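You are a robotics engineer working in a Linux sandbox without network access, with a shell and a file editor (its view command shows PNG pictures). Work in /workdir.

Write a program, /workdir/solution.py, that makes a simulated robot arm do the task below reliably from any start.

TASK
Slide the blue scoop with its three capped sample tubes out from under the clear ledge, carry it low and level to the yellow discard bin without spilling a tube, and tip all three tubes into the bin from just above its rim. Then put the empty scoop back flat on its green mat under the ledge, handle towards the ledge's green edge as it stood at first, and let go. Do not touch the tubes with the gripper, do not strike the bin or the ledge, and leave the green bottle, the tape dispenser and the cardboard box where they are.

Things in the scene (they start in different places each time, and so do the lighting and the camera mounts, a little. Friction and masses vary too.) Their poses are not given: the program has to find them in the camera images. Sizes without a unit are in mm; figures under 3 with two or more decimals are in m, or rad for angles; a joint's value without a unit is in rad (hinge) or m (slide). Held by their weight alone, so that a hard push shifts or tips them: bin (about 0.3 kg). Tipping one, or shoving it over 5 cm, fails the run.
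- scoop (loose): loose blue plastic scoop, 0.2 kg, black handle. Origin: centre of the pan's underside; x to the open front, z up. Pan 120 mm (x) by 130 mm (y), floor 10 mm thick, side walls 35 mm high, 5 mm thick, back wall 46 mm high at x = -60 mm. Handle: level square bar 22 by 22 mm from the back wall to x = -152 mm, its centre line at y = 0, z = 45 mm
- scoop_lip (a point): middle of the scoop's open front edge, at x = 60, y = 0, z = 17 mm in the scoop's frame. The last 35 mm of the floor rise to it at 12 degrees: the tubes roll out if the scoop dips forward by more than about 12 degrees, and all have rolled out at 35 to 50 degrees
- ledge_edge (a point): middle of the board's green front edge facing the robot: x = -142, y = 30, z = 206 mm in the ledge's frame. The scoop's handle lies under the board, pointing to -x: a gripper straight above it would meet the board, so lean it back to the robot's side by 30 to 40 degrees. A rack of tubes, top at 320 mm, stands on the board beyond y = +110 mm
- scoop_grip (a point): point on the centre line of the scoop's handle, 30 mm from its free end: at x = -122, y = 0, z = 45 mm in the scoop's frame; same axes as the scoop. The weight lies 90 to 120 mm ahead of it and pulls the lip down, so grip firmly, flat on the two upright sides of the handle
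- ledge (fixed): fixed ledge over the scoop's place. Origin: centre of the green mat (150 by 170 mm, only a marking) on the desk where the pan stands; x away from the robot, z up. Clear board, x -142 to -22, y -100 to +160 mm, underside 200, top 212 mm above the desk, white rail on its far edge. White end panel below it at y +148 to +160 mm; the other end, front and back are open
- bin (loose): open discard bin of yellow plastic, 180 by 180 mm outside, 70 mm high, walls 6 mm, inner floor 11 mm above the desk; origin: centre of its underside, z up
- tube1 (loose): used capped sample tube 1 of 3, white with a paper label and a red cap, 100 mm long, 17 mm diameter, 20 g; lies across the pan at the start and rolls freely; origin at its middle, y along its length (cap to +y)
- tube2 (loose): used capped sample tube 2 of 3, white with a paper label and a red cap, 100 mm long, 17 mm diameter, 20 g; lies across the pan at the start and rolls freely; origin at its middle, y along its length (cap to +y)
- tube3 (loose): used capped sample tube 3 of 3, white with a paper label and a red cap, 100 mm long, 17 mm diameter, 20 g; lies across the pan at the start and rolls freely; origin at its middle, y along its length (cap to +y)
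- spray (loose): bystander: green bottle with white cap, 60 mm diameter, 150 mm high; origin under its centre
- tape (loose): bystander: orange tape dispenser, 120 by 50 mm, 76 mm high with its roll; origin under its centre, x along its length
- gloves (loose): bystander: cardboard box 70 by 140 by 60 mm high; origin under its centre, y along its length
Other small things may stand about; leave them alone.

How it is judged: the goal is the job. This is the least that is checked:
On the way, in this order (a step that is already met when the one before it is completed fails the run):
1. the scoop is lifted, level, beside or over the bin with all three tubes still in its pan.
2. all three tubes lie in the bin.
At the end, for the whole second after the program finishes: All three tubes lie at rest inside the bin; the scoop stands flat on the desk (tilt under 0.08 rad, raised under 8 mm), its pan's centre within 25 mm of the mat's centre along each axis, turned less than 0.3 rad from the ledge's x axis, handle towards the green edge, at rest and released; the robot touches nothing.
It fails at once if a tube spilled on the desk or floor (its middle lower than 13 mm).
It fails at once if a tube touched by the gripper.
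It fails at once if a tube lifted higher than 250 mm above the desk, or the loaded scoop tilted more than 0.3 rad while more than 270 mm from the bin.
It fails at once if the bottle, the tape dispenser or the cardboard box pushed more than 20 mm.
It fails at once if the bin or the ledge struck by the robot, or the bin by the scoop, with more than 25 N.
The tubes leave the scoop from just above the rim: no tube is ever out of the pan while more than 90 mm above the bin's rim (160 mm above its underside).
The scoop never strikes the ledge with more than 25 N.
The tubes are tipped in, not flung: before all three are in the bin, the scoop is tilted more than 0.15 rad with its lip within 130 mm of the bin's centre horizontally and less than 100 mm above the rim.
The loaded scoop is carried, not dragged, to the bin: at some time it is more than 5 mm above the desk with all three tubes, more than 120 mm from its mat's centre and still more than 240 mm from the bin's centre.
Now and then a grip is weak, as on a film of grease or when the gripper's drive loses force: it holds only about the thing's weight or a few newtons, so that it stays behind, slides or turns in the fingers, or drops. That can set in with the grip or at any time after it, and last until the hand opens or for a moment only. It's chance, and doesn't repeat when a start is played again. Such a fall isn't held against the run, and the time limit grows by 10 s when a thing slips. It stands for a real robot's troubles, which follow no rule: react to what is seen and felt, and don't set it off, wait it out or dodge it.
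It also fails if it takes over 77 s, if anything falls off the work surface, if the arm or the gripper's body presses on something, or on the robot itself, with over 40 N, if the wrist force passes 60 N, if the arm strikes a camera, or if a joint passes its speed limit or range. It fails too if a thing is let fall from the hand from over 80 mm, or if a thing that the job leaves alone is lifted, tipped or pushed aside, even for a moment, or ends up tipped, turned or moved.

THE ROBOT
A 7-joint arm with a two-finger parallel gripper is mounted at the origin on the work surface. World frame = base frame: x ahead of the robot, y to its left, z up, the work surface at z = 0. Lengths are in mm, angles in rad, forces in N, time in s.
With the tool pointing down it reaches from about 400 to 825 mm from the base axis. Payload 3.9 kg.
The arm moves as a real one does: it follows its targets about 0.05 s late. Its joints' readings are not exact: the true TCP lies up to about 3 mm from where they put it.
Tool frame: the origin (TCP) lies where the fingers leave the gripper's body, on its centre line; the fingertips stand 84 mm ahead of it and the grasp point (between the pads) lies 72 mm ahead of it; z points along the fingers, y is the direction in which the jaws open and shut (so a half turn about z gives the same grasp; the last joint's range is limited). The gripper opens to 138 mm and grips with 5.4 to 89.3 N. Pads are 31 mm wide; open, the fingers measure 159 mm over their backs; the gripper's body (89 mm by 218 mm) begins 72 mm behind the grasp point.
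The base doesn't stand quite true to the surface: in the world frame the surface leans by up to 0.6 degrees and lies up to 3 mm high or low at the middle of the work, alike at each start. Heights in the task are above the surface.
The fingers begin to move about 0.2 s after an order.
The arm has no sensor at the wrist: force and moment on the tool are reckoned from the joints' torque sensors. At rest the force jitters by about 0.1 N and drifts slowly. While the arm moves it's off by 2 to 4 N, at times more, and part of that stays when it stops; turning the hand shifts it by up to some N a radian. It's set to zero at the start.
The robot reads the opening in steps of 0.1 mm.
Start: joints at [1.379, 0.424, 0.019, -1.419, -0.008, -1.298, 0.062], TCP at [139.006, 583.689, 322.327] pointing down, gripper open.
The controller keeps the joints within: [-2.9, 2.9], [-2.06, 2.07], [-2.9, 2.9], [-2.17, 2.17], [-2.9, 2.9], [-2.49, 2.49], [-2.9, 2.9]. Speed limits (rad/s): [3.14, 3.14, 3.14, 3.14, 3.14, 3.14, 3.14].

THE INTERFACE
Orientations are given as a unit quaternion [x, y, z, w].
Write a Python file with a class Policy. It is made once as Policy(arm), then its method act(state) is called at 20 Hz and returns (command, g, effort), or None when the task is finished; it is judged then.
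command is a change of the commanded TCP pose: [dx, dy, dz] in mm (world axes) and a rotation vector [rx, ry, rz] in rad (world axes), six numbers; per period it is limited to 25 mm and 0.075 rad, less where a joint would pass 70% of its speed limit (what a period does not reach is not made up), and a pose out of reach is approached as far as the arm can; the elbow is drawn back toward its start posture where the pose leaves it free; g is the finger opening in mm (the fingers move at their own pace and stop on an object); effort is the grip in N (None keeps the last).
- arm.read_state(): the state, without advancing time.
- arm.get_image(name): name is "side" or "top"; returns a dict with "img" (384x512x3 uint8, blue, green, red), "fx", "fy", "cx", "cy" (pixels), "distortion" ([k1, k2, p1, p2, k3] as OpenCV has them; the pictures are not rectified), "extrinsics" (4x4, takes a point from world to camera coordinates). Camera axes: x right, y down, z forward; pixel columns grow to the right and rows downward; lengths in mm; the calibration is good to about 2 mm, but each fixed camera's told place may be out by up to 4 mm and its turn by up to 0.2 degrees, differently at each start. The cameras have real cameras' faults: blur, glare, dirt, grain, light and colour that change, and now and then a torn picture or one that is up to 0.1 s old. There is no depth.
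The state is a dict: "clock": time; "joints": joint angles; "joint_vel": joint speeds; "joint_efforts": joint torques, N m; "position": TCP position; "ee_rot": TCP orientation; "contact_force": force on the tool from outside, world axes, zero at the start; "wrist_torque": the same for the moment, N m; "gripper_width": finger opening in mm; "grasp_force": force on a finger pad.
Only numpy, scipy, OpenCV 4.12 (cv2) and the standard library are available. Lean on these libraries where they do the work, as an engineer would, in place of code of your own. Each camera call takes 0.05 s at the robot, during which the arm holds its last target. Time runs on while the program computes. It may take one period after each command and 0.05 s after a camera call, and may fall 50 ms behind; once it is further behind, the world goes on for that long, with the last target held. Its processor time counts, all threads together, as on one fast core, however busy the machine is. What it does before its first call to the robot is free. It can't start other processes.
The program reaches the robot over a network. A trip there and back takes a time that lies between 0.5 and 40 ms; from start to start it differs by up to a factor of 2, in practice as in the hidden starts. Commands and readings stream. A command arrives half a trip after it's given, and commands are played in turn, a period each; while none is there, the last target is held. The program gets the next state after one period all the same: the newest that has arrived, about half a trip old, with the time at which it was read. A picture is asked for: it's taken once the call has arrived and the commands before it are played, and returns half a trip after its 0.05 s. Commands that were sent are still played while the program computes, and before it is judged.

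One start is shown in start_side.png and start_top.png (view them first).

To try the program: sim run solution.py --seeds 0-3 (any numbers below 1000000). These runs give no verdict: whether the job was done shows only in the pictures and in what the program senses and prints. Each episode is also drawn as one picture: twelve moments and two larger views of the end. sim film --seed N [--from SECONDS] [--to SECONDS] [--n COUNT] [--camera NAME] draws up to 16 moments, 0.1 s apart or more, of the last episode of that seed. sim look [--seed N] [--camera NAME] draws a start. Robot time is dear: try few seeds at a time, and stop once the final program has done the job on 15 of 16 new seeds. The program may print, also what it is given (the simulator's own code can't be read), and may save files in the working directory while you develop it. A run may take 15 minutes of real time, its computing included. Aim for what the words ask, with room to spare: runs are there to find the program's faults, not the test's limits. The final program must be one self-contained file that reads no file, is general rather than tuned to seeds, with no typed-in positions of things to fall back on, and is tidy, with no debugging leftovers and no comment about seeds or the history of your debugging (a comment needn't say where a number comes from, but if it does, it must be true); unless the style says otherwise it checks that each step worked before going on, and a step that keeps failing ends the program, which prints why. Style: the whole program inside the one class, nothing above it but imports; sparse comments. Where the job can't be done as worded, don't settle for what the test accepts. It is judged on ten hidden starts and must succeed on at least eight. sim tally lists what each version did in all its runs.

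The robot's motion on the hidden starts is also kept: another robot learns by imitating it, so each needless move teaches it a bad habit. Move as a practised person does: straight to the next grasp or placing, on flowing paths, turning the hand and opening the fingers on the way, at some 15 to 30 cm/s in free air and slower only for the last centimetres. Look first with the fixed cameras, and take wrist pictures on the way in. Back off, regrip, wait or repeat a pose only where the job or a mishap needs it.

View /workdir/start_side.png

View /workdir/start_top.png

```bash
cd /workdir; ls -la; sim --help; sim run --help; sim look --help; sim film --help; nproc; python3 -c "import cv2,scipy,numpy;print(cv2.__version__,scipy.__version__,numpy.__version__)"
```

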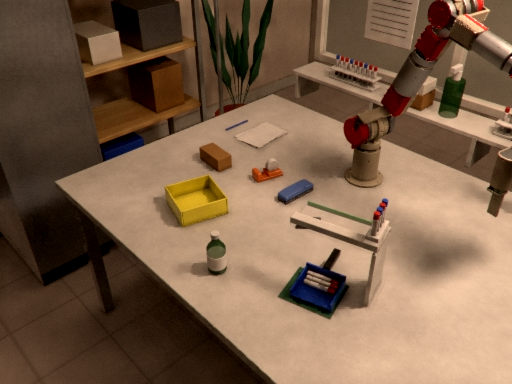

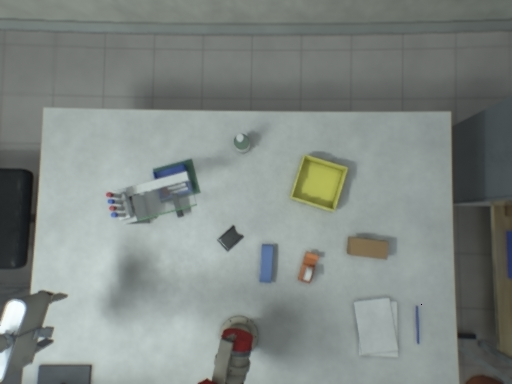

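```text
total 468
drwxr-xr-x  3 agent agent   4096 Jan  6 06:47 .
drwxr-xr-x 23 root  root    4096 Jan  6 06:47 ..
drwxr-xr-x  2 agent agent   4096 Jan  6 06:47 pics
-rw-r--r--  1 agent agent 291340 Jan  1  1970 start_side.png
-rw-r--r--  1 agent agent 168968 Jan  1  1970 start_top.png
usage: sim [-h] {run,look,film,tally} ...

positional arguments:
  {run,look,film,tally}

options:
  -h, --help            show this help message and exit
usage: sim run [-h] [--seeds SEEDS] [--film] program

positional arguments:
  program

options:
  -h, --help     show this help message and exit
  --seeds SEEDS
  --film
usage: sim look [-h] [--seed SEED] [--camera CAMERA]

options:
  -h, --help       show this help message and exit
  --seed SEED
  --camera CAMERA
usage: sim film [-h] [--seed SEED] [--from START] [--to STOP] [--n N]
                [--camera CAMERA]

options:
  -h, --help       show this help message and exit
  --seed SEED
  --from START
  --to STOP
  --n N
  --camera CAMERA
4
4.12.0 1.16.1 2.3.5
```

```bash
cd /workdir; for s in 0 1 2; do sim look --seed $s; done; ls -la pics; sim tally
```

```text
picture: /workdir/pics/look_1.png
picture: /workdir/pics/look_2.png
picture: /workdir/pics/look_3.png
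total 860
drwxr-xr-x 2 agent agent   4096 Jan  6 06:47 .
drwxr-xr-x 3 agent agent   4096 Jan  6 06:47 ..
-rw-r--r-- 1 agent agent 289653 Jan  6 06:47 look_1.png
-rw-r--r-- 1 agent agent 290918 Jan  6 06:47 look_2.png
-rw-r--r-- 1 agent agent 285712 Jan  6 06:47 look_3.png
no runs yet
```

```bash
cd /workdir; mkdir -p data; cat > capture.py <<'E'
import numpy as np, pickle, os, time, glob
class Policy:
    def __init__(self, arm):
        self.arm=arm
    def act(self, state):
        d={'state':state,'side':[],'top':[]}
        for i in range(4):
            for n in ('side','top'):
                d[n].append(self.arm.get_image(n))
        d['state2']=self.arm.read_state()
        name='/workdir/data/cap_%d.pkl'%int(time.time()*1e6)
        pickle.dump(d,open(name,'wb'))
        print(name)
        print(state, d['state2']['clock'])
        for n in ('side','top'):
            print({k:v for k,v in d[n][0].items() if k!='img'})
        return None
E
time sim run capture.py --seeds 0-1; ls data pics
```

```text
seed 0: ran (1.82 s)
  peaks (forces smoothed over 0.04 s; joint_speed as a share of its limit): {'wrist_N': 0.67, 'joint_speed': 0.01}
  printed:
    /workdir/data/cap_1799218074414125.pkl
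    {'clock': 0.0, 'joints': array([ 1.37853847,  0.43373808,  0.02601103, -1.42044815, -0.00321569,
           -1.29410984,  0.06077722]), 'joint_vel': array([-0.0008679 , -0.01178381, -0.00285275,  0.00952464, -0.00278555,
            0.00160013,  0.00021978]), 'joint_efforts': array([-7.16624225e-01, -2.80755899e+01, -1.59669298e+00,  2.03713381e+01,
           -9.54739648e-01, -1.21034007e-01,  1.56523946e-02]), 'position': array([134.87080644, 586.37196628, 315.85131891]), 'ee_rot': array([ 7.83100146e-01,  6.21874591e-01, -5.06287018e-03, -7.23205470e-04]), 'contact_force': array([0., 0., 0.]), 'wrist_torque': array([-0.00226031, -0.00146205, -0.00339986]), 'grasp_force': 0.0, 'gripper_width': 137.59199999999998} 0.5083
    {'fx': 489.92, 'fy': 489.92, 'cx': 255.5, 'cy': 189.47333333333333, 'distortion': array([0.0297, 0.    , 0.    , 0.    , 0.    ]), 'extrinsics': array([[-7.57607595e-01,  6.52596645e-01,  1.21799482e-02,
             4.79799637e+02],
           [ 3.59954021e-01,  4.33296085e-01, -8.26249118e-01,
            -3.27218018e+01],
           [-5.44484926e-01, -6.21588386e-01, -5.63173192e-01,
             1.96514772e+03],
           [ 0.00000000e+00,  0.00000000e+00,  0.00000000e+00,
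             1.00000000e+00]])}
    {'fx': 314.64000000000004, 'fy': 314.64000000000004, 'cx': 259.5, 'cy': 197.18, 'distortion': array([0.0516, 0.    , 0.    , 0.    , 0.    ]), 'extrinsics': array([[-5.92858860e-03, -9.99940996e-01,  9.10253922e-03,
            -1.05831140e+02],
           [-9.97621417e-01,  5.28920007e-03, -6.87279616e-02,
             5.50602711e+02],
           [ 6.86757613e-02, -9.48834789e-03, -9.97593911e-01,
             1.24102820e+03],
           [ 0.00000000e+00,  0.00000000e+00,  0.00000000e+00,
             1.00000000e+00]])}
seed 1: ran (1.87 s)
  peaks (forces smoothed over 0.04 s; joint_speed as a share of its limit): {'wrist_N': 0.67, 'joint_speed': 0.01}
  printed:
    /workdir/data/cap_1799218074926641.pkl
    {'clock': 0.0, 'joints': array([ 1.37856091,  0.43375865,  0.02597974, -1.42047049, -0.00320935,
           -1.29405049,  0.06073287]), 'joint_vel': array([-0.00069417, -0.01134261, -0.00058616,  0.01055239, -0.00263643,
            0.00069836,  0.00056014]), 'joint_efforts': array([-7.15862086e-01, -2.80699189e+01, -1.59396671e+00,  2.03780888e+01,
           -9.49687963e-01, -1.18855932e-01,  1.55636015e-02]), 'position': array([134.87271237, 586.37836018, 315.83107245]), 'ee_rot': array([ 7.83088845e-01,  6.21888884e-01, -5.05467037e-03, -7.26292671e-04]), 'contact_force': array([0., 0., 0.]), 'wrist_torque': array([ 0.00335501, -0.00767612,  0.00227106]), 'grasp_force': 0.0, 'gripper_width': 137.59199999999998} 0.5583
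    {'fx': 489.92, 'fy': 489.92, 'cx': 255.5, 'cy': 189.47333333333333, 'distortion': array([0.0297, 0.    , 0.    , 0.    , 0.    ]), 'extrinsics': array([[-7.40129401e-01,  6.72047068e-01, -2.36898252e-02,
             4.65258300e+02],
           [ 3.96534730e-01,  4.07712180e-01, -8.22515037e-01,
            -6.01937571e+01],
           [-5.43110188e-01, -6.18161400e-01, -5.68249775e-01,
             1.98223691e+03],
           [ 0.00000000e+00,  0.00000000e+00,  0.00000000e+00,
             1.00000000e+00]])}
    {'fx': 314.64000000000004, 'fy': 314.64000000000004, 'cx': 259.5, 'cy': 197.18, 'distortion': array([0.0516, 0.    , 0.    , 0.    , 0.    ]), 'extrinsics': array([[-2.02109352e-02, -9.99778830e-01,  5.81460595e-03,
            -8.54637139e+01],
           [-9.96718197e-01,  1.96924121e-02, -7.85178008e-02,
             5.50692581e+02],
           [ 7.83859314e-02, -7.38244174e-03, -9.96895754e-01,
             1.25961298e+03],
           [ 0.00000000e+00,  0.00000000e+00,  0.00000000e+00,
             1.00000000e+00]])}
2 run
data:
cap_1799218074414125.pkl
cap_1799218074926641.pkl

pics:
look_1.png
look_2.png
look_3.png

real	0m4.251s
user	0m0.018s
sys	0m0.013s
```

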